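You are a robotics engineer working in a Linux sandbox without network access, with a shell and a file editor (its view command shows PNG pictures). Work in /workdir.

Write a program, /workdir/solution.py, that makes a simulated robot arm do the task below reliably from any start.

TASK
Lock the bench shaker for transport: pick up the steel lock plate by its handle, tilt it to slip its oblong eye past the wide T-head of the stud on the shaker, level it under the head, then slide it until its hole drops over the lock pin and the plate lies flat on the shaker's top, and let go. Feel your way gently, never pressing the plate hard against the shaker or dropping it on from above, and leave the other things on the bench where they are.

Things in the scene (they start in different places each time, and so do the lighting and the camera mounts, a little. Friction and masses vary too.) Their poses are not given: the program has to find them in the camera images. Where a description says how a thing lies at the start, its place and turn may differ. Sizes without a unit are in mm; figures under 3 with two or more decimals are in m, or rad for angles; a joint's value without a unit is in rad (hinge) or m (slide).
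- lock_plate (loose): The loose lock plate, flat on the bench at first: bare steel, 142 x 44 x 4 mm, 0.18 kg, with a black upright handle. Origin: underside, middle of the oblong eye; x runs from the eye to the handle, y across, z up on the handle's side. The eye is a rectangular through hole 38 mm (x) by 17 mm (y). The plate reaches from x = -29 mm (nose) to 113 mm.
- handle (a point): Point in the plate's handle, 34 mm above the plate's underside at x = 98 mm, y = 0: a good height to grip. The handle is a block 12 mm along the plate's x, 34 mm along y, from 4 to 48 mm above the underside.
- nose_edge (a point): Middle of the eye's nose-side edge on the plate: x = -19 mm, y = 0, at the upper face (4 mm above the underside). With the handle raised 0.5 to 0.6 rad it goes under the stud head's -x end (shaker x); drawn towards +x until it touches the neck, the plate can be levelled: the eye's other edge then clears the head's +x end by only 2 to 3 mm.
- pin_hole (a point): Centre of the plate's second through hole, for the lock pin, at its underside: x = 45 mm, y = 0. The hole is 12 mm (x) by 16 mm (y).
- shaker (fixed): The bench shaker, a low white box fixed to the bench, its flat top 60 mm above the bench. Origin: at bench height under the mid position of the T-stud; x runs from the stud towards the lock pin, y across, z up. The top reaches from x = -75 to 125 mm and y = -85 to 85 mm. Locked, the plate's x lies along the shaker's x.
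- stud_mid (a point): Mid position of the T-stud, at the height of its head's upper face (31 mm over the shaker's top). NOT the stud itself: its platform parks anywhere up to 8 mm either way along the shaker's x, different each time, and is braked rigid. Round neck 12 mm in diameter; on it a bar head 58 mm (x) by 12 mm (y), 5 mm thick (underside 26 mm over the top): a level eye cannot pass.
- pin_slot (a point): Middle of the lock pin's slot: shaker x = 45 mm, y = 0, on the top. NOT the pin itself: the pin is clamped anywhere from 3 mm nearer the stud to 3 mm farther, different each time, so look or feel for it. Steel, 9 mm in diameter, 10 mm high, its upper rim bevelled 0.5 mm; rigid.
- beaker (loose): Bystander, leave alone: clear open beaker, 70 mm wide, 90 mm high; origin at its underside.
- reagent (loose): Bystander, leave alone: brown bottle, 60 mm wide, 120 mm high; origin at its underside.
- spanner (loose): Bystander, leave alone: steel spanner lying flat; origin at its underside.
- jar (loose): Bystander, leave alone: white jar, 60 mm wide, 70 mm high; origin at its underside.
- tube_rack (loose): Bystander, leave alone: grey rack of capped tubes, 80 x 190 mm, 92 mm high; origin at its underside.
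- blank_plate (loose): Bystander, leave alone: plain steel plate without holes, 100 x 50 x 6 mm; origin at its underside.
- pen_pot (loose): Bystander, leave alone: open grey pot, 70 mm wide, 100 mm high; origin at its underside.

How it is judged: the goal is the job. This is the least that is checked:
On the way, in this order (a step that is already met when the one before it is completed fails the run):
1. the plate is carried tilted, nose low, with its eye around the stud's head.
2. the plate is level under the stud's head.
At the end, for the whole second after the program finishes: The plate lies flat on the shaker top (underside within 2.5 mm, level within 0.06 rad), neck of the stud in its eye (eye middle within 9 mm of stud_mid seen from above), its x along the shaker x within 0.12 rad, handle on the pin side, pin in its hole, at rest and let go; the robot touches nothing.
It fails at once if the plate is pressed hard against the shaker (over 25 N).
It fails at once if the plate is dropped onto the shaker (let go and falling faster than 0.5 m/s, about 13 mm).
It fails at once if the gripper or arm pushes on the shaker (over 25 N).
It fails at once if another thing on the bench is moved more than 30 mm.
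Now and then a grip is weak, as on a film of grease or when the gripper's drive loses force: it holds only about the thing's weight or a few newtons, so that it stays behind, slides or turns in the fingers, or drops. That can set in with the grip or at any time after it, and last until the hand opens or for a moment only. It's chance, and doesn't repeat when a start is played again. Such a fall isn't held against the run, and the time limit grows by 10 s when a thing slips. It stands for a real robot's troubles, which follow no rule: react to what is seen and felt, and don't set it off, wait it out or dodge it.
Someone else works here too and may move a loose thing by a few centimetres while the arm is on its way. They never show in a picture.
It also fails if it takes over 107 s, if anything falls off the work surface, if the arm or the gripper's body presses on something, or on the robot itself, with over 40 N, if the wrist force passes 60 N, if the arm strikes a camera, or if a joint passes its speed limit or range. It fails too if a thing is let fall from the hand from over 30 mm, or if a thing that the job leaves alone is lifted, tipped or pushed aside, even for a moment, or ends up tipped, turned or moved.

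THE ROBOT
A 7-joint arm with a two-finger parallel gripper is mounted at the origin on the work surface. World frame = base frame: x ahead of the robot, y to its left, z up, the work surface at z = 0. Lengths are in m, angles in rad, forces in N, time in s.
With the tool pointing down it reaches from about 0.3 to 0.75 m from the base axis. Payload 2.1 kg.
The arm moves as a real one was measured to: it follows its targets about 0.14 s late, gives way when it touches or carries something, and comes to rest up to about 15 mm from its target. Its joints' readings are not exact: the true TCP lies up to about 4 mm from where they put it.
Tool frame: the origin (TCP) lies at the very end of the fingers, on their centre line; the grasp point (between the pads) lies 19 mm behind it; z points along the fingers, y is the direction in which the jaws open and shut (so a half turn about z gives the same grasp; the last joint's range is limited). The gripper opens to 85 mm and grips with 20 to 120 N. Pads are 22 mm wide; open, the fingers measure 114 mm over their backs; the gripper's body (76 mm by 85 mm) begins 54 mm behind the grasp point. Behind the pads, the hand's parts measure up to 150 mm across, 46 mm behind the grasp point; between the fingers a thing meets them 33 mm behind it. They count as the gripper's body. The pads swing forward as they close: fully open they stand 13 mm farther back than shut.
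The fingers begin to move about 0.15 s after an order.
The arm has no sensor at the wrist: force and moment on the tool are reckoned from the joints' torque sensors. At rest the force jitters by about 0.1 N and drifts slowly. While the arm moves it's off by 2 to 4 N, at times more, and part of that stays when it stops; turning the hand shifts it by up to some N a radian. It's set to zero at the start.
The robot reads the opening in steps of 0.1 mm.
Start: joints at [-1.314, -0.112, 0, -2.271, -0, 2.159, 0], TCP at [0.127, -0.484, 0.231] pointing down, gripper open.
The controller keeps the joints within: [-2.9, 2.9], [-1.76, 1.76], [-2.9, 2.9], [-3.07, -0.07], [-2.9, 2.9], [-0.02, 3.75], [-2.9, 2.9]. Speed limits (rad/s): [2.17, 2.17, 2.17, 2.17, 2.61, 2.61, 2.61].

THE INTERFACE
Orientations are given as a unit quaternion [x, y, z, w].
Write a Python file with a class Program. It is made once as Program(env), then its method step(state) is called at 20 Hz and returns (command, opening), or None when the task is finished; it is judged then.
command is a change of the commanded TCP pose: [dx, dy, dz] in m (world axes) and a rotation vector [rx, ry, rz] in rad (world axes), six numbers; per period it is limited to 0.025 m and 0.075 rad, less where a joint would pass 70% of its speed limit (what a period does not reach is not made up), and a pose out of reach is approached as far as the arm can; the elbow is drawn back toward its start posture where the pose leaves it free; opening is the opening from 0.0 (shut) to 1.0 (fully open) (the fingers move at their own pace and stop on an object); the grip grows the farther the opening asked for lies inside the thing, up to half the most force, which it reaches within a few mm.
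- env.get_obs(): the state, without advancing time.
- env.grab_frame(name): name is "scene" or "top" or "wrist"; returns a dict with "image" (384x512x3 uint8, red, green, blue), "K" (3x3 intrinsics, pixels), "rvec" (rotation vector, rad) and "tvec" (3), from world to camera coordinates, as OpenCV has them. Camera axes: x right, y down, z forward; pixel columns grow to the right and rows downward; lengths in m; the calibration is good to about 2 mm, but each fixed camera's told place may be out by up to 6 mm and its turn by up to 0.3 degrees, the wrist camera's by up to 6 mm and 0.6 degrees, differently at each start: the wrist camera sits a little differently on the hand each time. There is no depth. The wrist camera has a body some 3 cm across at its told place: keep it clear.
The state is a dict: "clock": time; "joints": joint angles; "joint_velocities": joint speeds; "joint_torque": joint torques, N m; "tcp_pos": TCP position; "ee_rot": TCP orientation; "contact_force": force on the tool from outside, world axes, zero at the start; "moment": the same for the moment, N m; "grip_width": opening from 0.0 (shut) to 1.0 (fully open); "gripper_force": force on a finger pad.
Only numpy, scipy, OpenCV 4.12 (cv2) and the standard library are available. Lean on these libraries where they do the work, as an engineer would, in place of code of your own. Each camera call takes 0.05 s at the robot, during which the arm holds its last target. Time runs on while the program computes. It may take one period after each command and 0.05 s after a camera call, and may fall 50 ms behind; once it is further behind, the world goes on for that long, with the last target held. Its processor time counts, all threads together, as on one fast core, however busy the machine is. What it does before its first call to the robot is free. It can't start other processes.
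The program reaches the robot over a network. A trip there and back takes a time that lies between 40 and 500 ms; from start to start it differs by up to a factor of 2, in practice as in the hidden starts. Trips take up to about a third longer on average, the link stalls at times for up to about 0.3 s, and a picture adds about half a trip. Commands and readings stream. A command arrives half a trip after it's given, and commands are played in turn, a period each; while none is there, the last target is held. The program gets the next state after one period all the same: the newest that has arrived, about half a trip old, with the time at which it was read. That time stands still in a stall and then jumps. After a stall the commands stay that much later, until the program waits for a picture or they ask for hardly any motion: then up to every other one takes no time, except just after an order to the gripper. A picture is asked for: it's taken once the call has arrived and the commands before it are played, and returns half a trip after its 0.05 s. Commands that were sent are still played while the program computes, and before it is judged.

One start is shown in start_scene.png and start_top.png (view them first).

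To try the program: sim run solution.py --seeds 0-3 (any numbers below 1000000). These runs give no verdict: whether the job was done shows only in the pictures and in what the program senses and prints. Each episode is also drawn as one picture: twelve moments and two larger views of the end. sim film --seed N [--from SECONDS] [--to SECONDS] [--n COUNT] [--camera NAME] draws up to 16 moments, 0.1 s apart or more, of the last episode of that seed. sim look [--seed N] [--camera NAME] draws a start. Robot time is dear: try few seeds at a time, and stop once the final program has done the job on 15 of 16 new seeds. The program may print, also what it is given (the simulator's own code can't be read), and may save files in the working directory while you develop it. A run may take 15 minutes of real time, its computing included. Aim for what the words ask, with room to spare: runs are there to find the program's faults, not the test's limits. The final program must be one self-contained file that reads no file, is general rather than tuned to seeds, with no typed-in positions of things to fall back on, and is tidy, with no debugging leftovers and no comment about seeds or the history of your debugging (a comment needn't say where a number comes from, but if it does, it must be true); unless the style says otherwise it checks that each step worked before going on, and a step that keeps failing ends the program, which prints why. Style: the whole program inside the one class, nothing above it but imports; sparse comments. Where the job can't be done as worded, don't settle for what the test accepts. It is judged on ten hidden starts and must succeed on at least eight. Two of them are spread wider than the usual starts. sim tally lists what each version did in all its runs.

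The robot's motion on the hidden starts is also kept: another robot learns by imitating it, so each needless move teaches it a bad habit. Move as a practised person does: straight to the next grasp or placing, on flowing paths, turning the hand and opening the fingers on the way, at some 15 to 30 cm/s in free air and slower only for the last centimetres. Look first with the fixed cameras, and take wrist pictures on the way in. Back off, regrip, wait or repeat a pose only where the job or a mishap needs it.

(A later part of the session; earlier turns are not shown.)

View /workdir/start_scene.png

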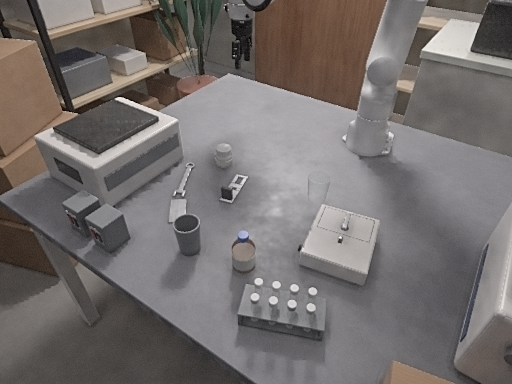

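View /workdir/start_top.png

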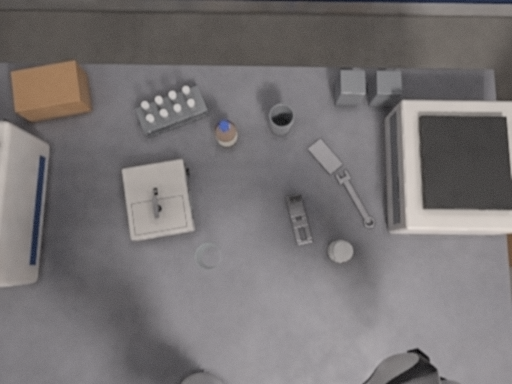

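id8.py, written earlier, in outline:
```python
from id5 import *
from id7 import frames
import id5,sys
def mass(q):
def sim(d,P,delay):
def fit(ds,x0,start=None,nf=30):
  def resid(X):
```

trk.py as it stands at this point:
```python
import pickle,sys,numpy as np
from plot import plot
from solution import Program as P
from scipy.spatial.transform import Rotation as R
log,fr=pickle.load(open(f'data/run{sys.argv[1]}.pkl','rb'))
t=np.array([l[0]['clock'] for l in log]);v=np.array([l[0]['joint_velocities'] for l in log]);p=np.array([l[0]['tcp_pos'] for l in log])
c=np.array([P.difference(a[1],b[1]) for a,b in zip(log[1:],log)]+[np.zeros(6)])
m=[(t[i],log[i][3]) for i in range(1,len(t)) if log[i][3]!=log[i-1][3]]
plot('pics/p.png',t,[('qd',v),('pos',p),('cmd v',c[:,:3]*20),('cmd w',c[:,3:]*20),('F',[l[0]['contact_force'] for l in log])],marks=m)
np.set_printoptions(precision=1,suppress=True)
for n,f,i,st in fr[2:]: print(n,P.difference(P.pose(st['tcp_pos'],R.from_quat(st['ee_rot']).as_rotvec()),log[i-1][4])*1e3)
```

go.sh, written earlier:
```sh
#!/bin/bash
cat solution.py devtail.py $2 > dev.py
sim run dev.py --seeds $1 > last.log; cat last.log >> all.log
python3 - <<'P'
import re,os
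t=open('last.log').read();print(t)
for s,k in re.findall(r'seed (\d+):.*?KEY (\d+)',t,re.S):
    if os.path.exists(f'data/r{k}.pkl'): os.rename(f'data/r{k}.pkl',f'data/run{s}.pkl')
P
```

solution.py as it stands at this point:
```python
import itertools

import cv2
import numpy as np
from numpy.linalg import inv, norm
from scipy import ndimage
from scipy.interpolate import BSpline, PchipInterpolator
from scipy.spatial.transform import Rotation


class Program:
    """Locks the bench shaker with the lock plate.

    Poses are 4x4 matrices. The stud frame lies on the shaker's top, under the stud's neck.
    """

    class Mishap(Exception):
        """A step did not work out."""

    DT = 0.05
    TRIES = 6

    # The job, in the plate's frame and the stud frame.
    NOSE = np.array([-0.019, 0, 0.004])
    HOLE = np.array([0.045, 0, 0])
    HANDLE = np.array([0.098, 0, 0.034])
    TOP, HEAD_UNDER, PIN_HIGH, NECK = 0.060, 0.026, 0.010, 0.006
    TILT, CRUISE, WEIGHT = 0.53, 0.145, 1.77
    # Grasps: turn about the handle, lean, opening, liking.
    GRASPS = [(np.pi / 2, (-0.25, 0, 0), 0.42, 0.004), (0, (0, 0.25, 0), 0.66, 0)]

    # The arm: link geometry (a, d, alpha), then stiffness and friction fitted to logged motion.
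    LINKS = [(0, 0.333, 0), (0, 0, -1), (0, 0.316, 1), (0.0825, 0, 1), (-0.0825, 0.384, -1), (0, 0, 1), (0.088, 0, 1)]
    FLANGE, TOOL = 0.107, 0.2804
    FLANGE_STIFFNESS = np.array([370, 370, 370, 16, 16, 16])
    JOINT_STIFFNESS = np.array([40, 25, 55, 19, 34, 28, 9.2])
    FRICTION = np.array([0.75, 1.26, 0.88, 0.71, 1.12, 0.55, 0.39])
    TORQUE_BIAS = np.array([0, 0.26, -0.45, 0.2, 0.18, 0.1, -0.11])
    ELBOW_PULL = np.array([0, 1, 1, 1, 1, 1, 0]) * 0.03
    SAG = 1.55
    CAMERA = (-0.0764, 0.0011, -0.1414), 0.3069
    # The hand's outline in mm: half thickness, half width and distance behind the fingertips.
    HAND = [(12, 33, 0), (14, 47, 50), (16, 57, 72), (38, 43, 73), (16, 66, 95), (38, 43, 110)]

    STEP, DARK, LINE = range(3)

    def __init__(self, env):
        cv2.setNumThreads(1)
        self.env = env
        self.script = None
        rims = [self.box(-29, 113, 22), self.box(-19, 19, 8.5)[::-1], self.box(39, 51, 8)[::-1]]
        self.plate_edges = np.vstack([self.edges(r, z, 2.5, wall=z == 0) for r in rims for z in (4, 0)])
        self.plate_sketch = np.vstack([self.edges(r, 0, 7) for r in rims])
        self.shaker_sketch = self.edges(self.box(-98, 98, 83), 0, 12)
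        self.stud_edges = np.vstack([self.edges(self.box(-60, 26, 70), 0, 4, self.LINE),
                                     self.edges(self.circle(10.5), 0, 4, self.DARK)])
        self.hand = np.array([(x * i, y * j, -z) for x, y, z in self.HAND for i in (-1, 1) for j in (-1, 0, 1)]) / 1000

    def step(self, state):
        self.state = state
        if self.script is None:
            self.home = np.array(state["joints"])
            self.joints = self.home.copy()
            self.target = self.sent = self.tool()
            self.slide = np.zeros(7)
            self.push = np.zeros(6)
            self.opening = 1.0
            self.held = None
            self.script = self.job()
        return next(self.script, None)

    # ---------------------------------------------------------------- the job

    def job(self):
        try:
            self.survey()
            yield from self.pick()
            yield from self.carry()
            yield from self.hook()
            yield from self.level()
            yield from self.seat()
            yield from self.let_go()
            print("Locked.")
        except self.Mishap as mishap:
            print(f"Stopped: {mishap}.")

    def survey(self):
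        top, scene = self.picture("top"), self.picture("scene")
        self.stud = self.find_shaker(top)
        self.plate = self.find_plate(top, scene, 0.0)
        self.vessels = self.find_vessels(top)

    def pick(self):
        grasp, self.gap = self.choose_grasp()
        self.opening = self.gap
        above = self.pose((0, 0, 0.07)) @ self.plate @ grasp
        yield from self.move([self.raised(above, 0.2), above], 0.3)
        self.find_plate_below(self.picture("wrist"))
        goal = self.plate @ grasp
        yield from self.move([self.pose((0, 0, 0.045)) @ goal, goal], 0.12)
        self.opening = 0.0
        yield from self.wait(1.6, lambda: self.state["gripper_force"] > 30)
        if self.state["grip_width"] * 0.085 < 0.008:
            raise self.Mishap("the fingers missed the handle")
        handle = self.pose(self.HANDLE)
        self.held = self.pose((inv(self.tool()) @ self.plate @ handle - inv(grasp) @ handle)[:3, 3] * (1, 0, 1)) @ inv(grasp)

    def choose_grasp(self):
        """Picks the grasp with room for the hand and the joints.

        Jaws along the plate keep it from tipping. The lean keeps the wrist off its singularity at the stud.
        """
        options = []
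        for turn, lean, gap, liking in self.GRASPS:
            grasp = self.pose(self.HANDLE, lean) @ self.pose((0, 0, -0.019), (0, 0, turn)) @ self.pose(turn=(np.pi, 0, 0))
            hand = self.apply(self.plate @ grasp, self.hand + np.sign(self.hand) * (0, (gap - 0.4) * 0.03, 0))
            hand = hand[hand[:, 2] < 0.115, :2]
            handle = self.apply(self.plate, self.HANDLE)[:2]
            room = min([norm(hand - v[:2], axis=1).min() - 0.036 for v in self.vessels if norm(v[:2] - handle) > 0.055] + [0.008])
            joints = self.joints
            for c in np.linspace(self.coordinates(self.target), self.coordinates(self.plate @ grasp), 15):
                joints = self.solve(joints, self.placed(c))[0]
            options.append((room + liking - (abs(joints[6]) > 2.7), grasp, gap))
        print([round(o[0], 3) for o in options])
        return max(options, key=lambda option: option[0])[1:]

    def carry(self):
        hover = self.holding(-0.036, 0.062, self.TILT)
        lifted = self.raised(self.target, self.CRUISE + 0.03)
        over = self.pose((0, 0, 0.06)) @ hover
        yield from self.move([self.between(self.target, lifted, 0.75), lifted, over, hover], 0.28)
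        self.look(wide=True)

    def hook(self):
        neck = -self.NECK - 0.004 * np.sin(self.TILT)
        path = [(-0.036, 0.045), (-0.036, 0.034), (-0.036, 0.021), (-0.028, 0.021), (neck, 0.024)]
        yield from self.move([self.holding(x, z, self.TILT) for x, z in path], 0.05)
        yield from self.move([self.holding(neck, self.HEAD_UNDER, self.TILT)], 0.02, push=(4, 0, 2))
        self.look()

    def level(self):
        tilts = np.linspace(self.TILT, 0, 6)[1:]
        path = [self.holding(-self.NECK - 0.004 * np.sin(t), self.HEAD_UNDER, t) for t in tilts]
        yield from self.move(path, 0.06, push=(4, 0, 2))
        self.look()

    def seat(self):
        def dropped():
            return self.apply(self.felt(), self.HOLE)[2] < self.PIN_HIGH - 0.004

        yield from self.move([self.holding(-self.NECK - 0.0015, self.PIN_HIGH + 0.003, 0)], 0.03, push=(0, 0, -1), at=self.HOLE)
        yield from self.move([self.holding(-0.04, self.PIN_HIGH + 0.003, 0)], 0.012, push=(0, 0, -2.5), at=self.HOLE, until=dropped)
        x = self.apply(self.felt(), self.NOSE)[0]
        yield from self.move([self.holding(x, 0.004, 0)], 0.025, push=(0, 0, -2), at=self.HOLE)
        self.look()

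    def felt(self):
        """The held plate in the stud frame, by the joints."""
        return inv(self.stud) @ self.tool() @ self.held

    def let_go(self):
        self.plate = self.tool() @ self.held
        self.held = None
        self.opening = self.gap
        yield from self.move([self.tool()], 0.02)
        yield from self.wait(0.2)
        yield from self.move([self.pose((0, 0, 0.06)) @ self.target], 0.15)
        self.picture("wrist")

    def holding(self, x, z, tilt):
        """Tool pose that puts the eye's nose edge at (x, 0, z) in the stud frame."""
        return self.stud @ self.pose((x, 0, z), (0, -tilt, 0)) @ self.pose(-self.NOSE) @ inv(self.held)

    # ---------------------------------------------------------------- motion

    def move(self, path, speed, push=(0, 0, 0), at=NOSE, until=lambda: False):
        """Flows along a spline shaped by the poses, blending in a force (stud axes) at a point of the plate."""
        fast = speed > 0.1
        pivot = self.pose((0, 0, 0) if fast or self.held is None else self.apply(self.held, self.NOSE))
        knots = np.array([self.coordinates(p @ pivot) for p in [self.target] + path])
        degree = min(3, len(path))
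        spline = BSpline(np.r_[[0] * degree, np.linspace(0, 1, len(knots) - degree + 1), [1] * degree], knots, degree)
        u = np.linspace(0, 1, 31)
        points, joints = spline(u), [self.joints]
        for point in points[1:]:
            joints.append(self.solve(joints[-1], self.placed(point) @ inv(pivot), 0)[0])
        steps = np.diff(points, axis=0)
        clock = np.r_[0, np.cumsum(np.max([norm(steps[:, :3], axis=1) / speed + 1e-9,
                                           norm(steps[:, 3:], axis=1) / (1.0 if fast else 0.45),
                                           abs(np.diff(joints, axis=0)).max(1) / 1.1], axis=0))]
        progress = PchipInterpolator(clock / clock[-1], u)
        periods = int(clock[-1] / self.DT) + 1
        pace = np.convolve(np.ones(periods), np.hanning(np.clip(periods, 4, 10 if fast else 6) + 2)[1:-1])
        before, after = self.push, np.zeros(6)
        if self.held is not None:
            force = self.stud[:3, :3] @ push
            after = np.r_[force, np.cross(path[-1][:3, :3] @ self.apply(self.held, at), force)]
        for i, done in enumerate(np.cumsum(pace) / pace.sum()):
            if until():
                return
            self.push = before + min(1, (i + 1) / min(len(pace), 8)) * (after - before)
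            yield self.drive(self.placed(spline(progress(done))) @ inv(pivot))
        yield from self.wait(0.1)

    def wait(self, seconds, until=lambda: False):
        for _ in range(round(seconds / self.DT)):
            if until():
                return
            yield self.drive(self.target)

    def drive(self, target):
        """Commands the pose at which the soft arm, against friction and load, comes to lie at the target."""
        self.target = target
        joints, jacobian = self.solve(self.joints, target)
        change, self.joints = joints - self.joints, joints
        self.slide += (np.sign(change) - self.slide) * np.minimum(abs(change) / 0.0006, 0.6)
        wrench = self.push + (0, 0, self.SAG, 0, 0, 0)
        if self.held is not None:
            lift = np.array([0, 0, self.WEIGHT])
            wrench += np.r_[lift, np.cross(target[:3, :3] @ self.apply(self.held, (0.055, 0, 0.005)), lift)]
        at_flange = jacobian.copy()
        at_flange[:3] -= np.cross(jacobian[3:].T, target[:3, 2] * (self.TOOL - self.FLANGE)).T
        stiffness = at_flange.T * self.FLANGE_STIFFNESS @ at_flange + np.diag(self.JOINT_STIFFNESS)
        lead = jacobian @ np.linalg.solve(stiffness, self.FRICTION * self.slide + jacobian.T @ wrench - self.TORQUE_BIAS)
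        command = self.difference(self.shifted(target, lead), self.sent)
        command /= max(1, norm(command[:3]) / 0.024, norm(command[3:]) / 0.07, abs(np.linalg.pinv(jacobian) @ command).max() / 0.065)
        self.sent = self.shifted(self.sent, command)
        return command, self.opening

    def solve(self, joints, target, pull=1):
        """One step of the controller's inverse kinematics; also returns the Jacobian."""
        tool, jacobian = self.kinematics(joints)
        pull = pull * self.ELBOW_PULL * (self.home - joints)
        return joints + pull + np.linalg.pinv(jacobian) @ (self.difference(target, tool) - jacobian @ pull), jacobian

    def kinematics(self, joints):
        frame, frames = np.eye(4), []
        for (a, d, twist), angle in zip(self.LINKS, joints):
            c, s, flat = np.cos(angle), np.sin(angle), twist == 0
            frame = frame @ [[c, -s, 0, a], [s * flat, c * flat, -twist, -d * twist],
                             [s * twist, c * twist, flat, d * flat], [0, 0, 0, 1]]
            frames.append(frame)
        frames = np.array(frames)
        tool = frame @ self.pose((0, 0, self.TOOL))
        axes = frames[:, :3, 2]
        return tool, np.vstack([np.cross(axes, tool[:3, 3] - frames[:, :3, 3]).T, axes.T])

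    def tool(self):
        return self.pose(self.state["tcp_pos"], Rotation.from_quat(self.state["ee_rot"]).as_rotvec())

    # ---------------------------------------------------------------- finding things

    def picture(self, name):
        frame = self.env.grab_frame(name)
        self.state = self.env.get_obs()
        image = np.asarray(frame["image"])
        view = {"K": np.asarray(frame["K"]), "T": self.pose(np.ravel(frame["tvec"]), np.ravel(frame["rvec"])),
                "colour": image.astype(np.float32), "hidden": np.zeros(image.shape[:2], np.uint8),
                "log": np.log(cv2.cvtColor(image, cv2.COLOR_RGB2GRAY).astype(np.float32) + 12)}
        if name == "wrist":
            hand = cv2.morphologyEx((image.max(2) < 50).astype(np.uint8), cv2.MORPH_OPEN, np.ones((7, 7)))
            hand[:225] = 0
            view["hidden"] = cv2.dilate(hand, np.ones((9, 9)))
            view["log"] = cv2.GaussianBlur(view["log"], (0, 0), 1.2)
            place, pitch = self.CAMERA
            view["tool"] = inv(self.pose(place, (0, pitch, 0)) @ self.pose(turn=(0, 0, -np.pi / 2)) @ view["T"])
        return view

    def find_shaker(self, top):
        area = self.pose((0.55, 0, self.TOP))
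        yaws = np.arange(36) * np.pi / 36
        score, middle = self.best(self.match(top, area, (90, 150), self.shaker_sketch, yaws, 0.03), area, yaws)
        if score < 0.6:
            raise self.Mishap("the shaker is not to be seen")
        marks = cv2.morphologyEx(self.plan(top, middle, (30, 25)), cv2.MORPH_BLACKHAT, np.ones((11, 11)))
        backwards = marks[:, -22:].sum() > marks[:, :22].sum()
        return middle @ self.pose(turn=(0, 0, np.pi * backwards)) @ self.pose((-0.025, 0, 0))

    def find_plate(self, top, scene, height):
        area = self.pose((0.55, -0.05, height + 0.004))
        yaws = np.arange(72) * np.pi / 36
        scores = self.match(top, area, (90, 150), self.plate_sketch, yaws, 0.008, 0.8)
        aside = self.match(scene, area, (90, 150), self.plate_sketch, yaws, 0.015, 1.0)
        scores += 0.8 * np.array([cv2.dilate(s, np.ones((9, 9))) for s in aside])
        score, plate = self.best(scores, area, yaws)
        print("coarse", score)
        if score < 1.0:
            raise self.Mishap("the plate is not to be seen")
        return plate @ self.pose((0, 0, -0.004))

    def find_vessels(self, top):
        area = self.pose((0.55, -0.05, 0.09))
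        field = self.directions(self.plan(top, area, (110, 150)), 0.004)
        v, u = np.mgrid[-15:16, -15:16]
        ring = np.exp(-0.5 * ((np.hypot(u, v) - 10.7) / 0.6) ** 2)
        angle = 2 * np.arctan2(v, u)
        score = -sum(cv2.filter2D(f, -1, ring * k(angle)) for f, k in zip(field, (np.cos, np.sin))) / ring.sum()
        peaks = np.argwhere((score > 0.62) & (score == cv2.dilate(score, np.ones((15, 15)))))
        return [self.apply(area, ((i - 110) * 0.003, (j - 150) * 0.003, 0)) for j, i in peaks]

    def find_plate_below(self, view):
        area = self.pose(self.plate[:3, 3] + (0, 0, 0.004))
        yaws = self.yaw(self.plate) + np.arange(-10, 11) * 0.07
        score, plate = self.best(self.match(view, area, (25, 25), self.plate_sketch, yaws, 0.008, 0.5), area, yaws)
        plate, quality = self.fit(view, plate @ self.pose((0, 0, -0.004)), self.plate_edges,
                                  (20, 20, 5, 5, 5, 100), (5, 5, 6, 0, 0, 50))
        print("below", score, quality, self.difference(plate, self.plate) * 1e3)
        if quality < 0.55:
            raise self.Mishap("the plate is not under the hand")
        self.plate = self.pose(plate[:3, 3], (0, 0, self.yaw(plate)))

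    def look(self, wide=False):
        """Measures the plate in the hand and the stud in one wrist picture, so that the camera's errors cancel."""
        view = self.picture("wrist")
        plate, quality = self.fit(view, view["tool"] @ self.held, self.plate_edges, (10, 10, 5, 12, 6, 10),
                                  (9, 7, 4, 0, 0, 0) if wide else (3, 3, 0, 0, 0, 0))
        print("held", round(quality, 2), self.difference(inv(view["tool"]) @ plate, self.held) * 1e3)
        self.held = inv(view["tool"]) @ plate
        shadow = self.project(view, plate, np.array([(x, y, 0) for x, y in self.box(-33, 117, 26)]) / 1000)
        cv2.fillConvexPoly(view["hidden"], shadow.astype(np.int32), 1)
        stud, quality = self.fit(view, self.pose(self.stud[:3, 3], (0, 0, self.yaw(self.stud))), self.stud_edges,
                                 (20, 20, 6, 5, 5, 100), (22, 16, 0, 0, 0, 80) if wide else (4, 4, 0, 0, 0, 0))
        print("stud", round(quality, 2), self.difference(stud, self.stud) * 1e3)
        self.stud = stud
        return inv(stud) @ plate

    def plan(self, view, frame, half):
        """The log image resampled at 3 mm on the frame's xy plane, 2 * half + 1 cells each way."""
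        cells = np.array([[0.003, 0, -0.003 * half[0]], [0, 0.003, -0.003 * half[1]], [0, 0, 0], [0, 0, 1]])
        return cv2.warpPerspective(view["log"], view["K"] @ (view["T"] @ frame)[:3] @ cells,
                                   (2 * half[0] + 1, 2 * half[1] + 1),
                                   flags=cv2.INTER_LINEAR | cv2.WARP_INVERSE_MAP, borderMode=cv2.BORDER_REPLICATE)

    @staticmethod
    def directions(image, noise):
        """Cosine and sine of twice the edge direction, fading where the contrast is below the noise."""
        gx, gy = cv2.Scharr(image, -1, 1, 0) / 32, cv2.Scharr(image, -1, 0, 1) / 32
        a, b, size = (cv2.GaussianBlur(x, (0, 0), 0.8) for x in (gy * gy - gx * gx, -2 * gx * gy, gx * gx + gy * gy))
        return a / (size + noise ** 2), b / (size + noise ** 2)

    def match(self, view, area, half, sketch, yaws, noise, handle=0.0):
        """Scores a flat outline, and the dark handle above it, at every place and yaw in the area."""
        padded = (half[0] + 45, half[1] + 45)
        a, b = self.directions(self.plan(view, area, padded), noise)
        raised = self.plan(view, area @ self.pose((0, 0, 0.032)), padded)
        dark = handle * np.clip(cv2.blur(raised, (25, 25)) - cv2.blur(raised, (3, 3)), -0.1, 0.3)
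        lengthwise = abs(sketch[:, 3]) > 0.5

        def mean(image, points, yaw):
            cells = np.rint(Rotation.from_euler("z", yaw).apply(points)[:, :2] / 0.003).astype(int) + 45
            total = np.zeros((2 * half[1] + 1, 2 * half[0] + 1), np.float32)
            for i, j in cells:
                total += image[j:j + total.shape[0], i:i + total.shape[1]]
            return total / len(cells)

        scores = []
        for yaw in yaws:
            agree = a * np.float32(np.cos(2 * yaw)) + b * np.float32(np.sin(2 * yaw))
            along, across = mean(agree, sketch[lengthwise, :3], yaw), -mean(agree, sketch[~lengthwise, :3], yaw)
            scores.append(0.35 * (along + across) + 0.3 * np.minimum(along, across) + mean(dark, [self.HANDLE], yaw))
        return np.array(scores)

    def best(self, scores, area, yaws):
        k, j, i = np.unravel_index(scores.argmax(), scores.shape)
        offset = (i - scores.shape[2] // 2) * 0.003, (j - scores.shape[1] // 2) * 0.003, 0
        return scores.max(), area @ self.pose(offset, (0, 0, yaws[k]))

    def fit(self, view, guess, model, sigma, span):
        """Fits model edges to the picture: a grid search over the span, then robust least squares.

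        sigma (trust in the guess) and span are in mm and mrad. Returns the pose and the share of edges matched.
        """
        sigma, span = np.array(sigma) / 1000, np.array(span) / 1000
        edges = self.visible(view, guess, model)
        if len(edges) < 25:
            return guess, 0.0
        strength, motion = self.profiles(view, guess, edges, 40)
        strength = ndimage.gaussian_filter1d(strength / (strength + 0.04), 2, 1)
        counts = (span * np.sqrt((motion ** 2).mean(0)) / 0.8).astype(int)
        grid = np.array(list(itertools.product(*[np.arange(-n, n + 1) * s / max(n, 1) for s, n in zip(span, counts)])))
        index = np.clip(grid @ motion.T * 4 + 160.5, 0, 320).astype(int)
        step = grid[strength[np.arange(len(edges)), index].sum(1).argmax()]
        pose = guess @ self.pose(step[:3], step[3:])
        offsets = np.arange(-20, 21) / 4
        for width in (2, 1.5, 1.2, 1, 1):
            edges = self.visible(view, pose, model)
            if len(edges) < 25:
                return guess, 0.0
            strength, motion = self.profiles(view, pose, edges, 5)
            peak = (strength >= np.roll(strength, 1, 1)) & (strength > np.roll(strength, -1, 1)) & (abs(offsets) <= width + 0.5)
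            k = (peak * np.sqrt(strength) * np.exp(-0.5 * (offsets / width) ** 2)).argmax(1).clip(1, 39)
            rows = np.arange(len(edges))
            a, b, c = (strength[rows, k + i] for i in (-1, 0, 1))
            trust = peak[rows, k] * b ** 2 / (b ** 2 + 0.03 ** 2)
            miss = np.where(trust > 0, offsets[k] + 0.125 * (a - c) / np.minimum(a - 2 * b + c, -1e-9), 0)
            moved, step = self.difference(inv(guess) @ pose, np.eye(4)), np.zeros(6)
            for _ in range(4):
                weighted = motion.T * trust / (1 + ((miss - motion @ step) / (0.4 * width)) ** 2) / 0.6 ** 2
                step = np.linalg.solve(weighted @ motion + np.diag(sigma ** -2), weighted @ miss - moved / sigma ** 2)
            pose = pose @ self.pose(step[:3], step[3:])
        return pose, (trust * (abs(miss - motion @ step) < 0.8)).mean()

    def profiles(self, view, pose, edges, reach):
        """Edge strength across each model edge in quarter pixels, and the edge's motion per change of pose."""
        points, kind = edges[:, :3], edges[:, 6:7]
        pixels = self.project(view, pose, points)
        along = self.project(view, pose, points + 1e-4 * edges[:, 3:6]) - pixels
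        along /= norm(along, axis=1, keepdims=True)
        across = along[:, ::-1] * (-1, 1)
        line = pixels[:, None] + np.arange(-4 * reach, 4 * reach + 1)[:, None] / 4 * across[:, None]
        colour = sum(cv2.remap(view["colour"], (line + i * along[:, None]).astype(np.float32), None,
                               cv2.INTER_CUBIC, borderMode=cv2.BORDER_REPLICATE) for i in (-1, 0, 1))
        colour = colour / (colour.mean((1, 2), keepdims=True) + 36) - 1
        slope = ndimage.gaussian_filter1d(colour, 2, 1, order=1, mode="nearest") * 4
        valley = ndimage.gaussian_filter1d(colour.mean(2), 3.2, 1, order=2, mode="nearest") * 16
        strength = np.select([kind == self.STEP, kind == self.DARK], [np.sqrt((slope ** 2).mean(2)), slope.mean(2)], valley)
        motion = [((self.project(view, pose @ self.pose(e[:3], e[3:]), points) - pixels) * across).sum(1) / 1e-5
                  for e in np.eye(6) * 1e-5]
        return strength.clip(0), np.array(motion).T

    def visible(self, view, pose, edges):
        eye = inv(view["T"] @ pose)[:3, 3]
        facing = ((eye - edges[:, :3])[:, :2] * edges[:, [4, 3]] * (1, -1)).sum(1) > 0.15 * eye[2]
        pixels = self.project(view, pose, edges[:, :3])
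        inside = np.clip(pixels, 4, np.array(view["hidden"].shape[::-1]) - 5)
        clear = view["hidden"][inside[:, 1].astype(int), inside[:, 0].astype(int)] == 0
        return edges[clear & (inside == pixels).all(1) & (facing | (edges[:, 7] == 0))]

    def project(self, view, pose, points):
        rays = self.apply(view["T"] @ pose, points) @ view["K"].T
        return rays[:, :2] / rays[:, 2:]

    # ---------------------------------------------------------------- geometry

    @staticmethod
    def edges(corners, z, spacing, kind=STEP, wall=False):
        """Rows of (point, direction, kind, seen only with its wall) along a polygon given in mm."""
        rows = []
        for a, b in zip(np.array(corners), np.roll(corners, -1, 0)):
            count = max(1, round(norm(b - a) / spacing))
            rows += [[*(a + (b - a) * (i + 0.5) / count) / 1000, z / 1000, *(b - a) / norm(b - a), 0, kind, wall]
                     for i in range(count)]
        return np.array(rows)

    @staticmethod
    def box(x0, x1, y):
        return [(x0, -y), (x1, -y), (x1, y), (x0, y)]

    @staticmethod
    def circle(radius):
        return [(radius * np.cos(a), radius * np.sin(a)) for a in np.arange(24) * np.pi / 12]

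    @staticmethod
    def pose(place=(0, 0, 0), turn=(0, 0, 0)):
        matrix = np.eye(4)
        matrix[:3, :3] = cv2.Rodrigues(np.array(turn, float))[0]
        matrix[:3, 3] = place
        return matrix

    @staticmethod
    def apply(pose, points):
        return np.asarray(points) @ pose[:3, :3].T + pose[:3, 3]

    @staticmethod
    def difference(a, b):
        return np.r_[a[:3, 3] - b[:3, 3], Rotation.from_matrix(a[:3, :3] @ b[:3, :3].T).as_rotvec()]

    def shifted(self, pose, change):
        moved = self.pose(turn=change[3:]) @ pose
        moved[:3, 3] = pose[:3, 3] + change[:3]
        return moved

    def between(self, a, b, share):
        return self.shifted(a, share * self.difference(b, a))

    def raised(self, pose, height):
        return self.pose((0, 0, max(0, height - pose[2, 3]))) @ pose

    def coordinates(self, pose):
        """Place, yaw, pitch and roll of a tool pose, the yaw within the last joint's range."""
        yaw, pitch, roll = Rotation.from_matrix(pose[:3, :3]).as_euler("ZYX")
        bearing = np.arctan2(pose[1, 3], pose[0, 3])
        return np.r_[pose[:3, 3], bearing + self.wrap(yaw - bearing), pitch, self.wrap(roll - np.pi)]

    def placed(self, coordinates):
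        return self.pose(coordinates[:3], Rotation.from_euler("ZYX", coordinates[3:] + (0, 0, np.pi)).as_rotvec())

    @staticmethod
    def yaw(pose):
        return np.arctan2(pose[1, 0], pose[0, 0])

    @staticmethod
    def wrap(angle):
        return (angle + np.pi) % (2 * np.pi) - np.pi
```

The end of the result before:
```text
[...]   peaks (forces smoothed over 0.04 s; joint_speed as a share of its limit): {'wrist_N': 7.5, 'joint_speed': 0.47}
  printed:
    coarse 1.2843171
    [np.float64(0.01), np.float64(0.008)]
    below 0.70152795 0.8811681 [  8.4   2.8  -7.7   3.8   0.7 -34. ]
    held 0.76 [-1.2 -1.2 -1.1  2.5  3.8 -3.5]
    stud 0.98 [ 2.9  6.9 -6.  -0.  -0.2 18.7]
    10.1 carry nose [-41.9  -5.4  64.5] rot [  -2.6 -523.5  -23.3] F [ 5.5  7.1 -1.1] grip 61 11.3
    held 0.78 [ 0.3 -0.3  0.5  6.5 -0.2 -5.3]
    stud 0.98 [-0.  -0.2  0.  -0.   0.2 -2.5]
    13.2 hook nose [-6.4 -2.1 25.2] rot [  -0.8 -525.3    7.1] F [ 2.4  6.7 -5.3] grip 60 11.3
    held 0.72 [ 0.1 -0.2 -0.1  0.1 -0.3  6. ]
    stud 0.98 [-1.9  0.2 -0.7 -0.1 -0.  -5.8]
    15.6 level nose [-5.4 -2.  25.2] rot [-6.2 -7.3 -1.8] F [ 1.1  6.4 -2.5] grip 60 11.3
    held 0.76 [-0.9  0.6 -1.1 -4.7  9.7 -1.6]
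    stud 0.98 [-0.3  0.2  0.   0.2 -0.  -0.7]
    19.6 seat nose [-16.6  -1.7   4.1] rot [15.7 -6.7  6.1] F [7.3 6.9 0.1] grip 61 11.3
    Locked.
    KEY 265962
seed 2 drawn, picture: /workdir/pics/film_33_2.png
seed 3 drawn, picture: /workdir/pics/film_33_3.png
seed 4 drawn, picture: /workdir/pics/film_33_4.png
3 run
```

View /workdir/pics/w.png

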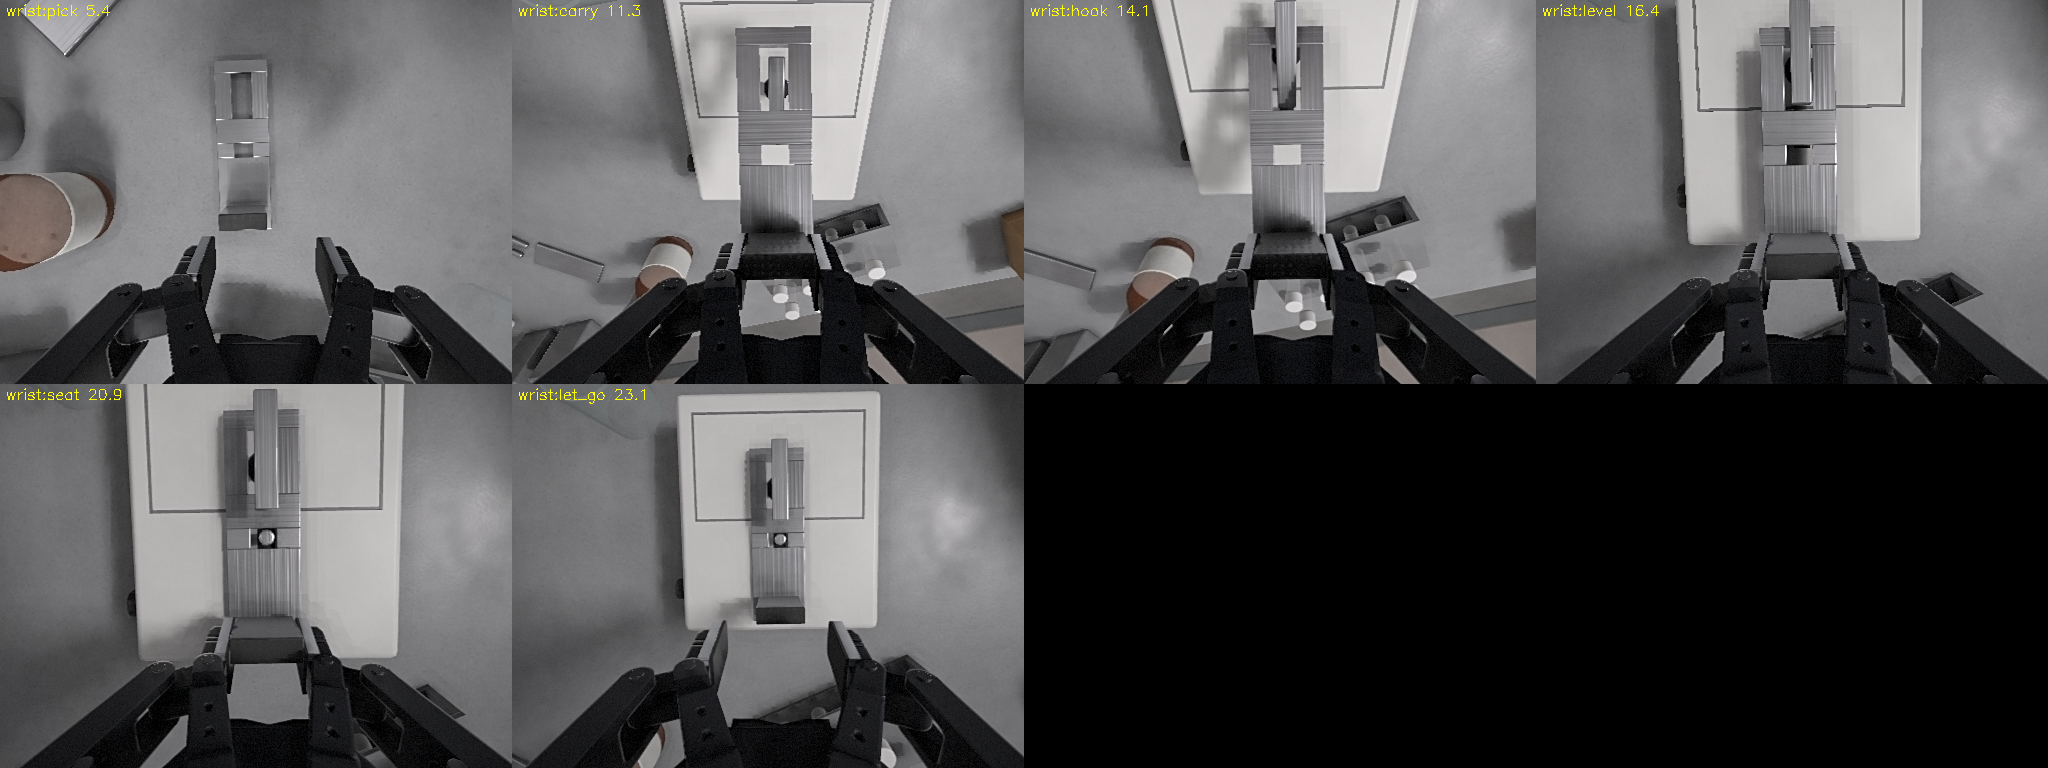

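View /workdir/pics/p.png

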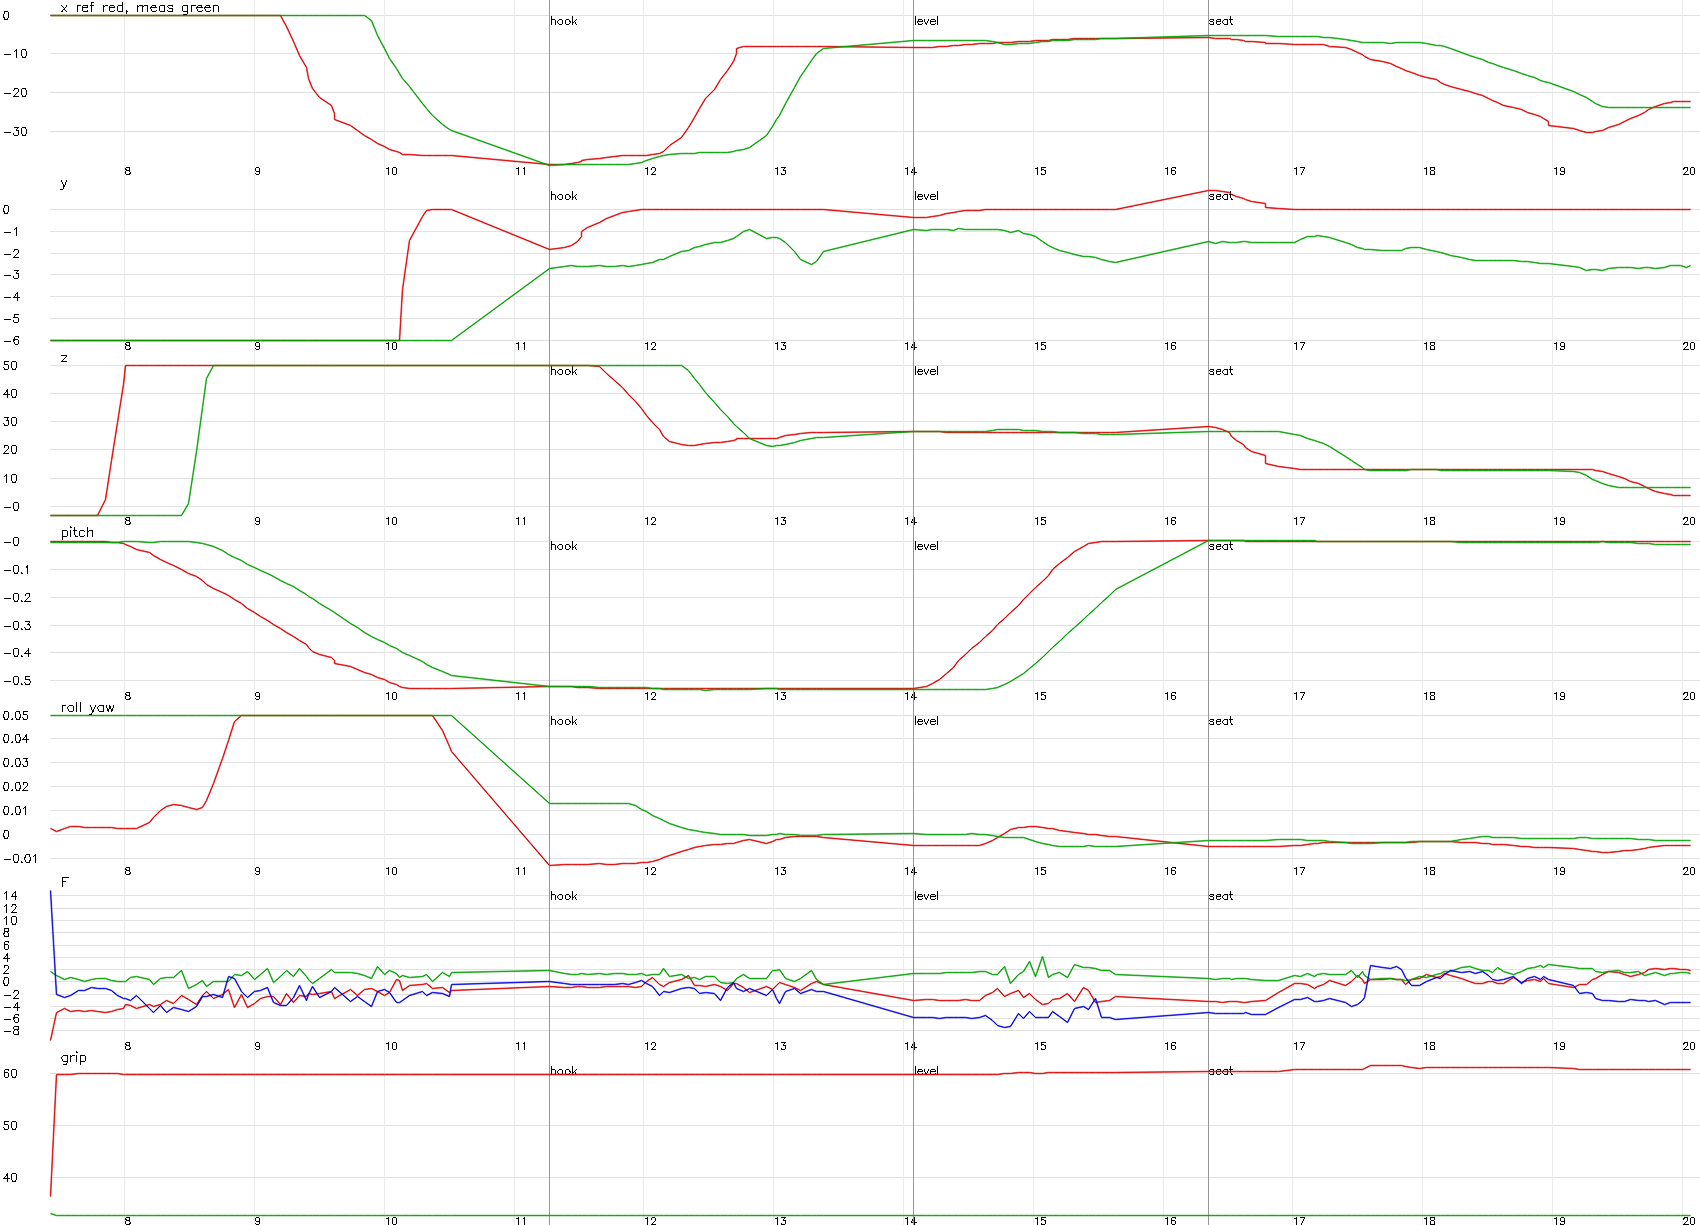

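```bash
cd /workdir; cat > id9.py <<'E'
from id8 import *
import id8,sys
def load(n):
    log,fr=pickle.load(open(f'data/run{n}.pkl','rb'))
    k=next(i for i,l in enumerate(log) if l[3]=='level')-12
    fr=[(a,b,i) for a,b,i,_ in fr if i<k];log=log[:k]
    # the state logged with a picture step is the fresh one
    d=prep([(dict(l[0]),l[1]) for l in log],fr);d['q'][0]=[-1.314,-.111,0,-2.271,0,2.159,0]
    d['side']=-1;d['dl']=.5;d['M']=[mass([np.interp(t,d['t'],d['q'][:,j]) for j in range(7)]) for t in d['tt']];return d
x=np.load('fit.npy')[:31];x[24:31]=1
n=sys.argv[1]
if n in('e1','e10'):
    i=int(n=='e10');d=prep(*D[i]);d['side']=(1,-1)[i];d['dl']=.5;d['M']=[mass([np.interp(t,d['t'],d['q'][:,j]) for j in range(7)]) for t in d['tt']]
else: d=load(n)
fit([d],x,nf=20)
E
for n in e1 e10 2 3 4; do OMP_NUM_THREADS=1 python3 id9.py $n > f$n.txt 2>&1 & done; wait; tail -n 3 fe1.txt fe10.txt f2.txt f3.txt f4.txt; for n in 2 3 4; do python3 trk.py $n; done
```

```text
==> fe1.txt <==
{'kx': 339.497, 'kr': 16.385, 'kq1': 33.522, 'kq2': 24.991, 'kq3': 52.299, 'kq4': 18.579, 'kq5': 39.205, 'kq6': 26.808, 'kq7': 8.847, 'f1': 0.652, 'f2': 1.214, 'f3': 0.818, 'f4': 0.701, 'f5': 1.3, 'f6': 0.544, 'f7': 0.389, 'm': 1.757, 'back': 0.15, 'dx': 36.178, 'dr': 2.355, 'dq': 0.695, 'arm': 0.07, 'ms': 0.908, 'sag': 3.86, 'b1': 0.943, 'b2': 1.392, 'b3': 0.699, 'b4': 1.091, 'b5': 1.235, 'b6': 1.065, 'b7': 0.895, 'dl0': 0.48} 46.73700996681738
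[0.2012 0.2592 0.1502 0.1168 0.0812 0.1173]

==> fe10.txt <==
{'kx': 358.324, 'kr': 16.148, 'kq1': 47.557, 'kq2': 22.102, 'kq3': 64.438, 'kq4': 15.262, 'kq5': 29.122, 'kq6': 27.867, 'kq7': 9.264, 'f1': 0.759, 'f2': 1.198, 'f3': 0.9, 'f4': 0.639, 'f5': 1.004, 'f6': 0.591, 'f7': 0.4, 'm': 1.743, 'back': 0.179, 'dx': 49.05, 'dr': 2.406, 'dq': 0.611, 'arm': 0.056, 'ms': 1.066, 'sag': 3.436, 'b1': 1.127, 'b2': 1.409, 'b3': 0.59, 'b4': 1.181, 'b5': 1.115, 'b6': 1.139, 'b7': 0.904, 'dl0': 0.557} 106.01697816294163
[0.2689 0.3841 0.3369 0.17   0.1504 0.0713]

==> f2.txt <==
{'kx': 395.729, 'kr': 19.869, 'kq1': 42.221, 'kq2': 24.165, 'kq3': 71.704, 'kq4': 21.908, 'kq5': 35.825, 'kq6': 25.942, 'kq7': 7.893, 'f1': 0.757, 'f2': 1.206, 'f3': 0.784, 'f4': 0.754, 'f5': 1.043, 'f6': 0.514, 'f7': 0.395, 'm': 1.752, 'back': 0.145, 'dx': 34.405, 'dr': 2.39, 'dq': 0.747, 'arm': 0.064, 'ms': 0.888, 'sag': 6.734, 'b1': 0.998, 'b2': 1.184, 'b3': 0.92, 'b4': 1.163, 'b5': 1.144, 'b6': 1.114, 'b7': 0.884, 'dl0': 0.527} 26.840691625436342
[0.1885 0.2132 0.3497 0.116  0.0913 0.117 ]

==> f3.txt <==
{'kx': 400.824, 'kr': 18.249, 'kq1': 44.186, 'kq2': 23.089, 'kq3': 61.685, 'kq4': 19.375, 'kq5': 37.892, 'kq6': 29.889, 'kq7': 8.913, 'f1': 0.76, 'f2': 1.395, 'f3': 0.765, 'f4': 0.686, 'f5': 0.917, 'f6': 0.545, 'f7': 0.402, 'm': 1.747, 'back': 0.152, 'dx': 35.457, 'dr': 2.508, 'dq': 0.636, 'arm': 0.062, 'ms': 0.928, 'sag': 6.257, 'b1': 0.988, 'b2': 1.234, 'b3': 0.916, 'b4': 1.203, 'b5': 1.244, 'b6': 1.059, 'b7': 0.884, 'dl0': 0.462} 41.147485116371925
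[0.2806 0.3946 0.1476 0.249  0.1803 0.1907]

==> f4.txt <==
{'kx': 431.891, 'kr': 16.543, 'kq1': 34.392, 'kq2': 19.023, 'kq3': 54.502, 'kq4': 17.835, 'kq5': 37.582, 'kq6': 30.483, 'kq7': 9.34, 'f1': 0.948, 'f2': 1.164, 'f3': 0.687, 'f4': 0.92, 'f5': 1.066, 'f6': 0.526, 'f7': 0.393, 'm': 1.776, 'back': 0.19, 'dx': 33.771, 'dr': 2.345, 'dq': 0.6, 'arm': 0.069, 'ms': 0.83, 'sag': 7.77, 'b1': 0.917, 'b2': 1.249, 'b3': 1.014, 'b4': 1.23, 'b5': 0.952, 'b6': 1.061, 'b7': 0.954, 'dl0': 0.569} 27.79984729307053
[0.2375 0.2939 0.4233 0.1855 0.2007 0.1926]
wrist:pick [-3.   0.4 -2.   4.1  0.2 -3. ]
wrist:carry [-0.3 -0.2 -3.2 -3.7  0.9  3.6]
wrist:hook [ 1.5 -1.1  0.4 -1.6 -2.6 -0. ]
wrist:level [-0.2 -2.4 -2.  -6.   3.5 -0.5]
wrist:seat [ 0.4 -1.9  0.1 -5.9 -8.9  2.3]
wrist:let_go [-0.5 -2.8  4.3 -3.2 -1.2 -0. ]
wrist:pick [-0.5  2.7 -4.2  7.6 -0.5 -3.4]
wrist:carry [ 1.3 -1.  -1.3 -0.2 -0.4 -1.2]
wrist:hook [ 0.9 -1.1  0.3  2.3 -3.2  0.1]
wrist:level [ 2.2 -1.5  1.4  2.7 -9.6  3.4]
wrist:seat [ 1.  -0.4  1.   3.7 -5.8  0.6]
wrist:let_go [ 1.1 -0.7  4.9  0.5 -4.8 -0.5]
wrist:pick [-1.2  0.1 -3.   0.9 -4.7 -1.2]
wrist:carry [-1.2 -0.9 -4.7  3.6  2.5 -6.2]
wrist:hook [ 0.6 -2.6  0.1 -1.6 -2.6 -0.6]
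wrist:level [-1.9 -1.7 -1.2 -6.2  0.   3.1]
wrist:seat [ 0.1 -0.7 -0.8  4.9 -4.4  2.2]
wrist:let_go [ 0.1 -0.8  4.4  0.8 -2.8 -1.1]
```

```bash
cd /workdir; python3 - <<'E'
t=open('solution.py').read()
t=t.replace("[370, 370, 370, 16, 16, 16]","[390, 390, 390, 17, 17, 17]").replace("[40, 25, 55, 19, 34, 28, 9.2]","[40, 23, 60, 19, 36, 28, 9]").replace("[0.75, 1.26, 0.88, 0.71, 1.12, 0.55, 0.39]","[0.77, 1.24, 0.8, 0.73, 1.05, 0.54, 0.39]").replace("[0, 0.26, -0.45, 0.2, 0.18, 0.1, -0.11]","[0, 0.22, -0.08, 0.17, 0.14, 0.08, -0.11]").replace("SAG = 1.55","SAG = 1.8").replace("0.107, 0.2804","0.12, 0.2804")
t=t.replace("(abs(joints[6]) > 2.7)","(abs(joints[6]) > 2.7 or (turn > 0 and joints[6] > 2))")
open('solution.py','w').write(t)
E
./go.sh 5,6,8,9,11,12,14,19 | grep -v -e '^    stud' -e KEY -e coarse -e float64
```

```text
seed 5: ran (23.84 s, 0.46 s of it while the program computed)
  peaks (forces smoothed over 0.04 s; joint_speed as a share of its limit): {'wrist_N': 10.4, 'joint_speed': 0.43}
  printed:
    below 0.9345448 0.8493398 [-3.7 -1.3 -4.2  1.7 -0.2  6.4]
    held 0.84 [ -0.9  -0.4  -0.3  -3.4  -2.9 -17.7]
    11.9 carry nose [-34.   -6.9  59.2] rot [   1.7 -524.9   44. ] F [-4.6 -4.3 -3.1] grip 60 33.1
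    held 0.73 [ 0.7 -0.   0.   3.3 -1.1  1.7]
    14.7 hook nose [-8.9 -4.6 22. ] rot [  -0.  -526.9   -4.7] F [ -4.6  -1.7 -12.2] grip 60 33.1
    held 0.81 [-0.7  0.1  0.4 -9.9 -4.  -6.4]
    17.1 level nose [-6.2 -4.3 20.8] rot [-18.1  -7.3   7.5] F [-4.5 -5.8 -2.9] grip 61 33.1
    held 0.76 [-0.4 -0.  -0.3 -2.6 -3.4  1.7]
    19.9 seat nose [-7.9 -2.8  8.4] rot [-10.8  -1.9   0.3] F [ 2.1 -4.2  6. ] grip 62 33.1
    Locked.
seed 6: ran (23.18 s, 0.5 s of it while the program computed)
  peaks (forces smoothed over 0.04 s; joint_speed as a share of its limit): {'wrist_N': 7.93, 'joint_speed': 0.43}
  printed:
    below 0.86376405 0.90195084 [ -0.9   6.    0.7  -0.8  -1.2 -28.3]
    held 0.82 [ -1.4  -0.6   1.   -2.1  -5.7 -17.8]
    10.7 carry nose [-42.2 -11.4  58.2] rot [   7.4 -524.4   54. ] F [-7.6 -1.8 -0.9] grip 60 32.9
    held 0.79 [ 0.2 -0.1  0.5 -5.8 -6.8 -1.2]
    13.5 hook nose [-6.4 -2.4 23.9] rot [  -6.9 -527.4    3. ] F [-7.7 -1.5 -7.9] grip 60 32.9
    held 0.8 [ 0.1  0.1  0.3 -7.5 -4.6  0.9]
    15.7 level nose [-5.9 -2.6 23.5] rot [-18.4  -9.5  -0.1] F [-10.8  -1.7  -3.4] grip 60 32.9
    held 0.67 [-0.3  0.  -0.6 -4.4 -5.3  1.8]
    19.5 seat nose [-18.4  -2.1   1.5] rot [-7.2  4.7 -1.4] F [-6.2 -2.   1.3] grip 61 32.9
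    Locked.
seed 8: ran (24.42 s, 0.38 s of it while the program computed)
  peaks (forces smoothed over 0.04 s; joint_speed as a share of its limit): {'wrist_N': 7.26, 'joint_speed': 0.42}; upsets: ['lock_plate was moved 16 mm at 4.8 s']
  printed:
    below 0.5853629 0.8508699 [13.1 22.  -5.3 -2.4  2.1  7.2]
    held 0.83 [-1.6  1.  -4.6  2.1  4.7  6.4]
    11.8 carry nose [-35.1 -12.3  64.4] rot [   5.1 -528.3  -19.7] F [ 9.2  9.3 -1.3] grip 60 11.3
    held 0.72 [ 0.1 -0.1  0.5  4.  -5.4 -2.1]
    14.7 hook nose [-6.1 -2.1 25.3] rot [  -3.6 -529.4   -5.9] F [ 8.4 10.3 -5.6] grip 60 11.3
    held 0.79 [ 0.2 -0.3  0.3  3.9  5.5 -1.7]
    16.9 level nose [-5.1 -2.4 25.2] rot [  4.8 -11.1   0.8] F [ 6.6 10.3 -4.4] grip 60 11.3
    held 0.74 [-0.2  0.2 -0.5  2.1  1.9  1.6]
    20.8 seat nose [-15.1  -1.3   3.9] rot [ 3.7 -1.9  0.9] F [ 9.5 10.  -1.8] grip 61 11.3
    Locked.
seed 9: ran (23.27 s, 0.62 s of it while the program computed)
  peaks (forces smoothed over 0.04 s; joint_speed as a share of its limit): {'wrist_N': 7.17, 'joint_speed': 0.33}; upsets: ['lock_plate was moved 22 mm at 3.7 s']
  printed:
    below 0.83933306 0.86027527 [-25.   -8.9  -1.2   0.6   1.8 -33.3]
    held 0.85 [-0.8 -3.4 -1.2 -0.9  6.7 -1.4]
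    9.6 carry nose [-37.5  -2.7  61.6] rot [  13.  -528.1   -9.9] F [-5.7  2.1 -5.2] grip 60 11.1
    held 0.87 [ 0.7 -0.2  0.7  2.2 -9.1  1.3]
    12.5 hook nose [-6.7 -0.5 27.1] rot [  -7.7 -534.1    0.5] F [ -7.5   3.  -10. ] grip 60 11.1
    held 0.71 [ -0.3   0.1  -0.6   1.6 -25.1  -1.7]
    14.8 level nose [-4.2 -1.3 27.1] rot [-29.2  -9.2   5.6] F [-9.9  2.5 -3.1] grip 60 11.1
    held 0.61 [-0.4  0.  -0.6  3.7 -9.8 -3.7]
    19.4 seat nose [-24.   -2.    4.7] rot [-5.6 -8.   2.5] F [-6.6  2.7  1.1] grip 61 11.1
    Locked.
seed 11: ran (25.87 s, 0.49 s of it while the program computed)
  peaks (forces smoothed over 0.04 s; joint_speed as a share of its limit): {'wrist_N': 3.46, 'joint_speed': 0.42}
  printed:
    below 0.68517804 0.8586589 [ 5.2 -4.2 -6.2 -1.1 -2.6 48.1]
    held 0.27 [ -1.4  -0.8   3.1  -0.9 -11.    3.3]
    11.6 carry nose [-43.2 -17.7  66.8] rot [  -3.2 -540.5   10.8] F [-0.6  4.8 -0.6] grip 0 0.0
    held 0.2 [ 0.7  2.2 -1.1 -0.8 -2.2 -1.7]
    14.7 hook nose [ 2.  -2.7 35.1] rot [  -0.3 -550.8    3.9] F [-1.4  5.1  0.9] grip 0 0.0
    held 0.24 [ 0.8 -4.   0.8 -0.2 -8.2  6.1]
    17.0 level nose [ 4.6 -4.  29.7] rot [ -8.  -35.7  -2.1] F [0.  5.8 0.1] grip 0 0.0
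    held 0.23 [-3.   2.   1.3 -4.8 -2.2 -9.9]
    22.3 seat nose [-31.4  -4.9   3. ] rot [-5.1 -5.2 11.4] F [ 1.3  5.7 -0.2] grip 0 0.0
    Locked.
seed 12: ran (23.01 s, 0.47 s of it while the program computed)
  peaks (forces smoothed over 0.04 s; joint_speed as a share of its limit): {'wrist_N': 9.9, 'joint_speed': 0.3}
  printed:
    below 0.7496853 0.8067397 [-0.8  1.1  0.3 -1.2  0.1 60.3]
    held 0.84 [-1.8 -0.4 -1.2 -4.8 10.1  2.4]
    8.7 carry nose [-31.7  -5.1  61.5] rot [  11.  -535.    -0.1] F [1.8 0.7 0.4] grip 26 11.6
    held 0.79 [-0.1  0.1 -0.3 -0.2 10.4  1.7]
    11.4 hook nose [-6.4 -2.8 27.6] rot [   8.1 -534.5    3. ] F [-2.9 -1.9 -3.7] grip 25 11.6
    held 0.57 [  1.2   2.6   0.8  -4.7  -1.3 -12.8]
    13.5 level nose [-1.6 -3.3 28.6] rot [-10.9 -10.6  19.6] F [-3.4  0.1 -0.8] grip 63 10.8
    held 0.75 [ 1.1 -1.8  2.6 -2.8 17.8 17.2]
    19.3 seat nose [-14.9  -1.2   6. ] rot [ 19.7 -14.8 -18.3] F [1.1 1.1 5. ] grip 64 10.8
    Locked.
seed 14: ran (24.82 s, 0.34 s of it while the program computed)
  peaks (forces smoothed over 0.04 s; joint_speed as a share of its limit): {'wrist_N': 7.77, 'joint_speed': 0.44}
  printed:
    below 0.6797856 0.8494763 [ 0.5  0.  -4.6 -0.1 -1.2 43.8]
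    held 0.89 [-0.6 -2.6 -2.4  0.3 -1.2 -0.2]
    11.8 carry nose [-40.2  -5.1  64.4] rot [   7.7 -526.9   14.4] F [ 1.7  0.9 -2.7] grip 62 11.3
    held 0.8 [ 0.3 -0.1  0.5  1.3  8.1  0.4]
    14.7 hook nose [-6.7 -0.9 25.4] rot [  10.6 -532.6    2.1] F [ 0.9  1.3 -9.1] grip 61 11.3
    held 0.68 [-0.7  0.4 -1.   0.2  0.2  0.3]
    17.0 level nose [-4.6 -2.3 26.2] rot [-2.3 -9.9  1.6] F [-2.7 -0.1 -2.1] grip 62 11.3
    held 0.74 [-0.2 -0.  -0.4 -0.4  8.1  0.9]
    21.2 seat nose [-18.5  -1.7   4.1] rot [11.5 -8.  -0.3] F [1.  3.  0.6] grip 62 11.3
    Locked.
seed 19: ran (25.62 s, 0.43 s of it while the program computed)
  peaks (forces smoothed over 0.04 s; joint_speed as a share of its limit): {'wrist_N': 7.89, 'joint_speed': 0.47}
  printed:
    below 0.696661 0.87603647 [ -2.7   2.5  -5.   -2.6  -3.4 -14.9]
    held 0.87 [ 0.1  1.9 -2.9 -2.3 -2.   3.4]
    12.6 carry nose [-41.7  -5.2  64.8] rot [   8.1 -527.7   -1. ] F [-0.6 -1.9 -4.8] grip 62 11.3
    held 0.82 [ 0.   0.1 -0.1 -0.8  1.9  0.5]
    15.7 hook nose [-6.3 -2.7 26. ] rot [   9.5 -532.9  -17.4] F [-2.3 -0.7 -7.5] grip 61 11.3
    held 0.7 [ -0.5  -0.1   0.3   5.   -6.  -11. ]
    17.8 level nose [-4.6 -2.4 26.3] rot [-8.4 -3.3 -4.9] F [-4.4 -2.2 -5.2] grip 61 11.3
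    held 0.83 [-0.1  0.1 -0.6  3.3  8.7  8.8]
    22.0 seat nose [-23.8  -1.5   4.5] rot [ 13.9  -1.3 -25.5] F [ 1.4 -1.1 -3.5] grip 62 11.3
    Locked.
seed 5 drawn, picture: /workdir/pics/film_41_5.png
seed 6 drawn, picture: /workdir/pics/film_41_6.png
seed 8 drawn, picture: /workdir/pics/film_41_8.png
seed 9 drawn, picture: /workdir/pics/film_41_9.png
seed 11 drawn, picture: /workdir/pics/film_41_11.png
seed 12 drawn, picture: /workdir/pics/film_41_12.png
seed 14 drawn, picture: /workdir/pics/film_41_14.png
seed 19 drawn, picture: /workdir/pics/film_41_19.png
8 run
```

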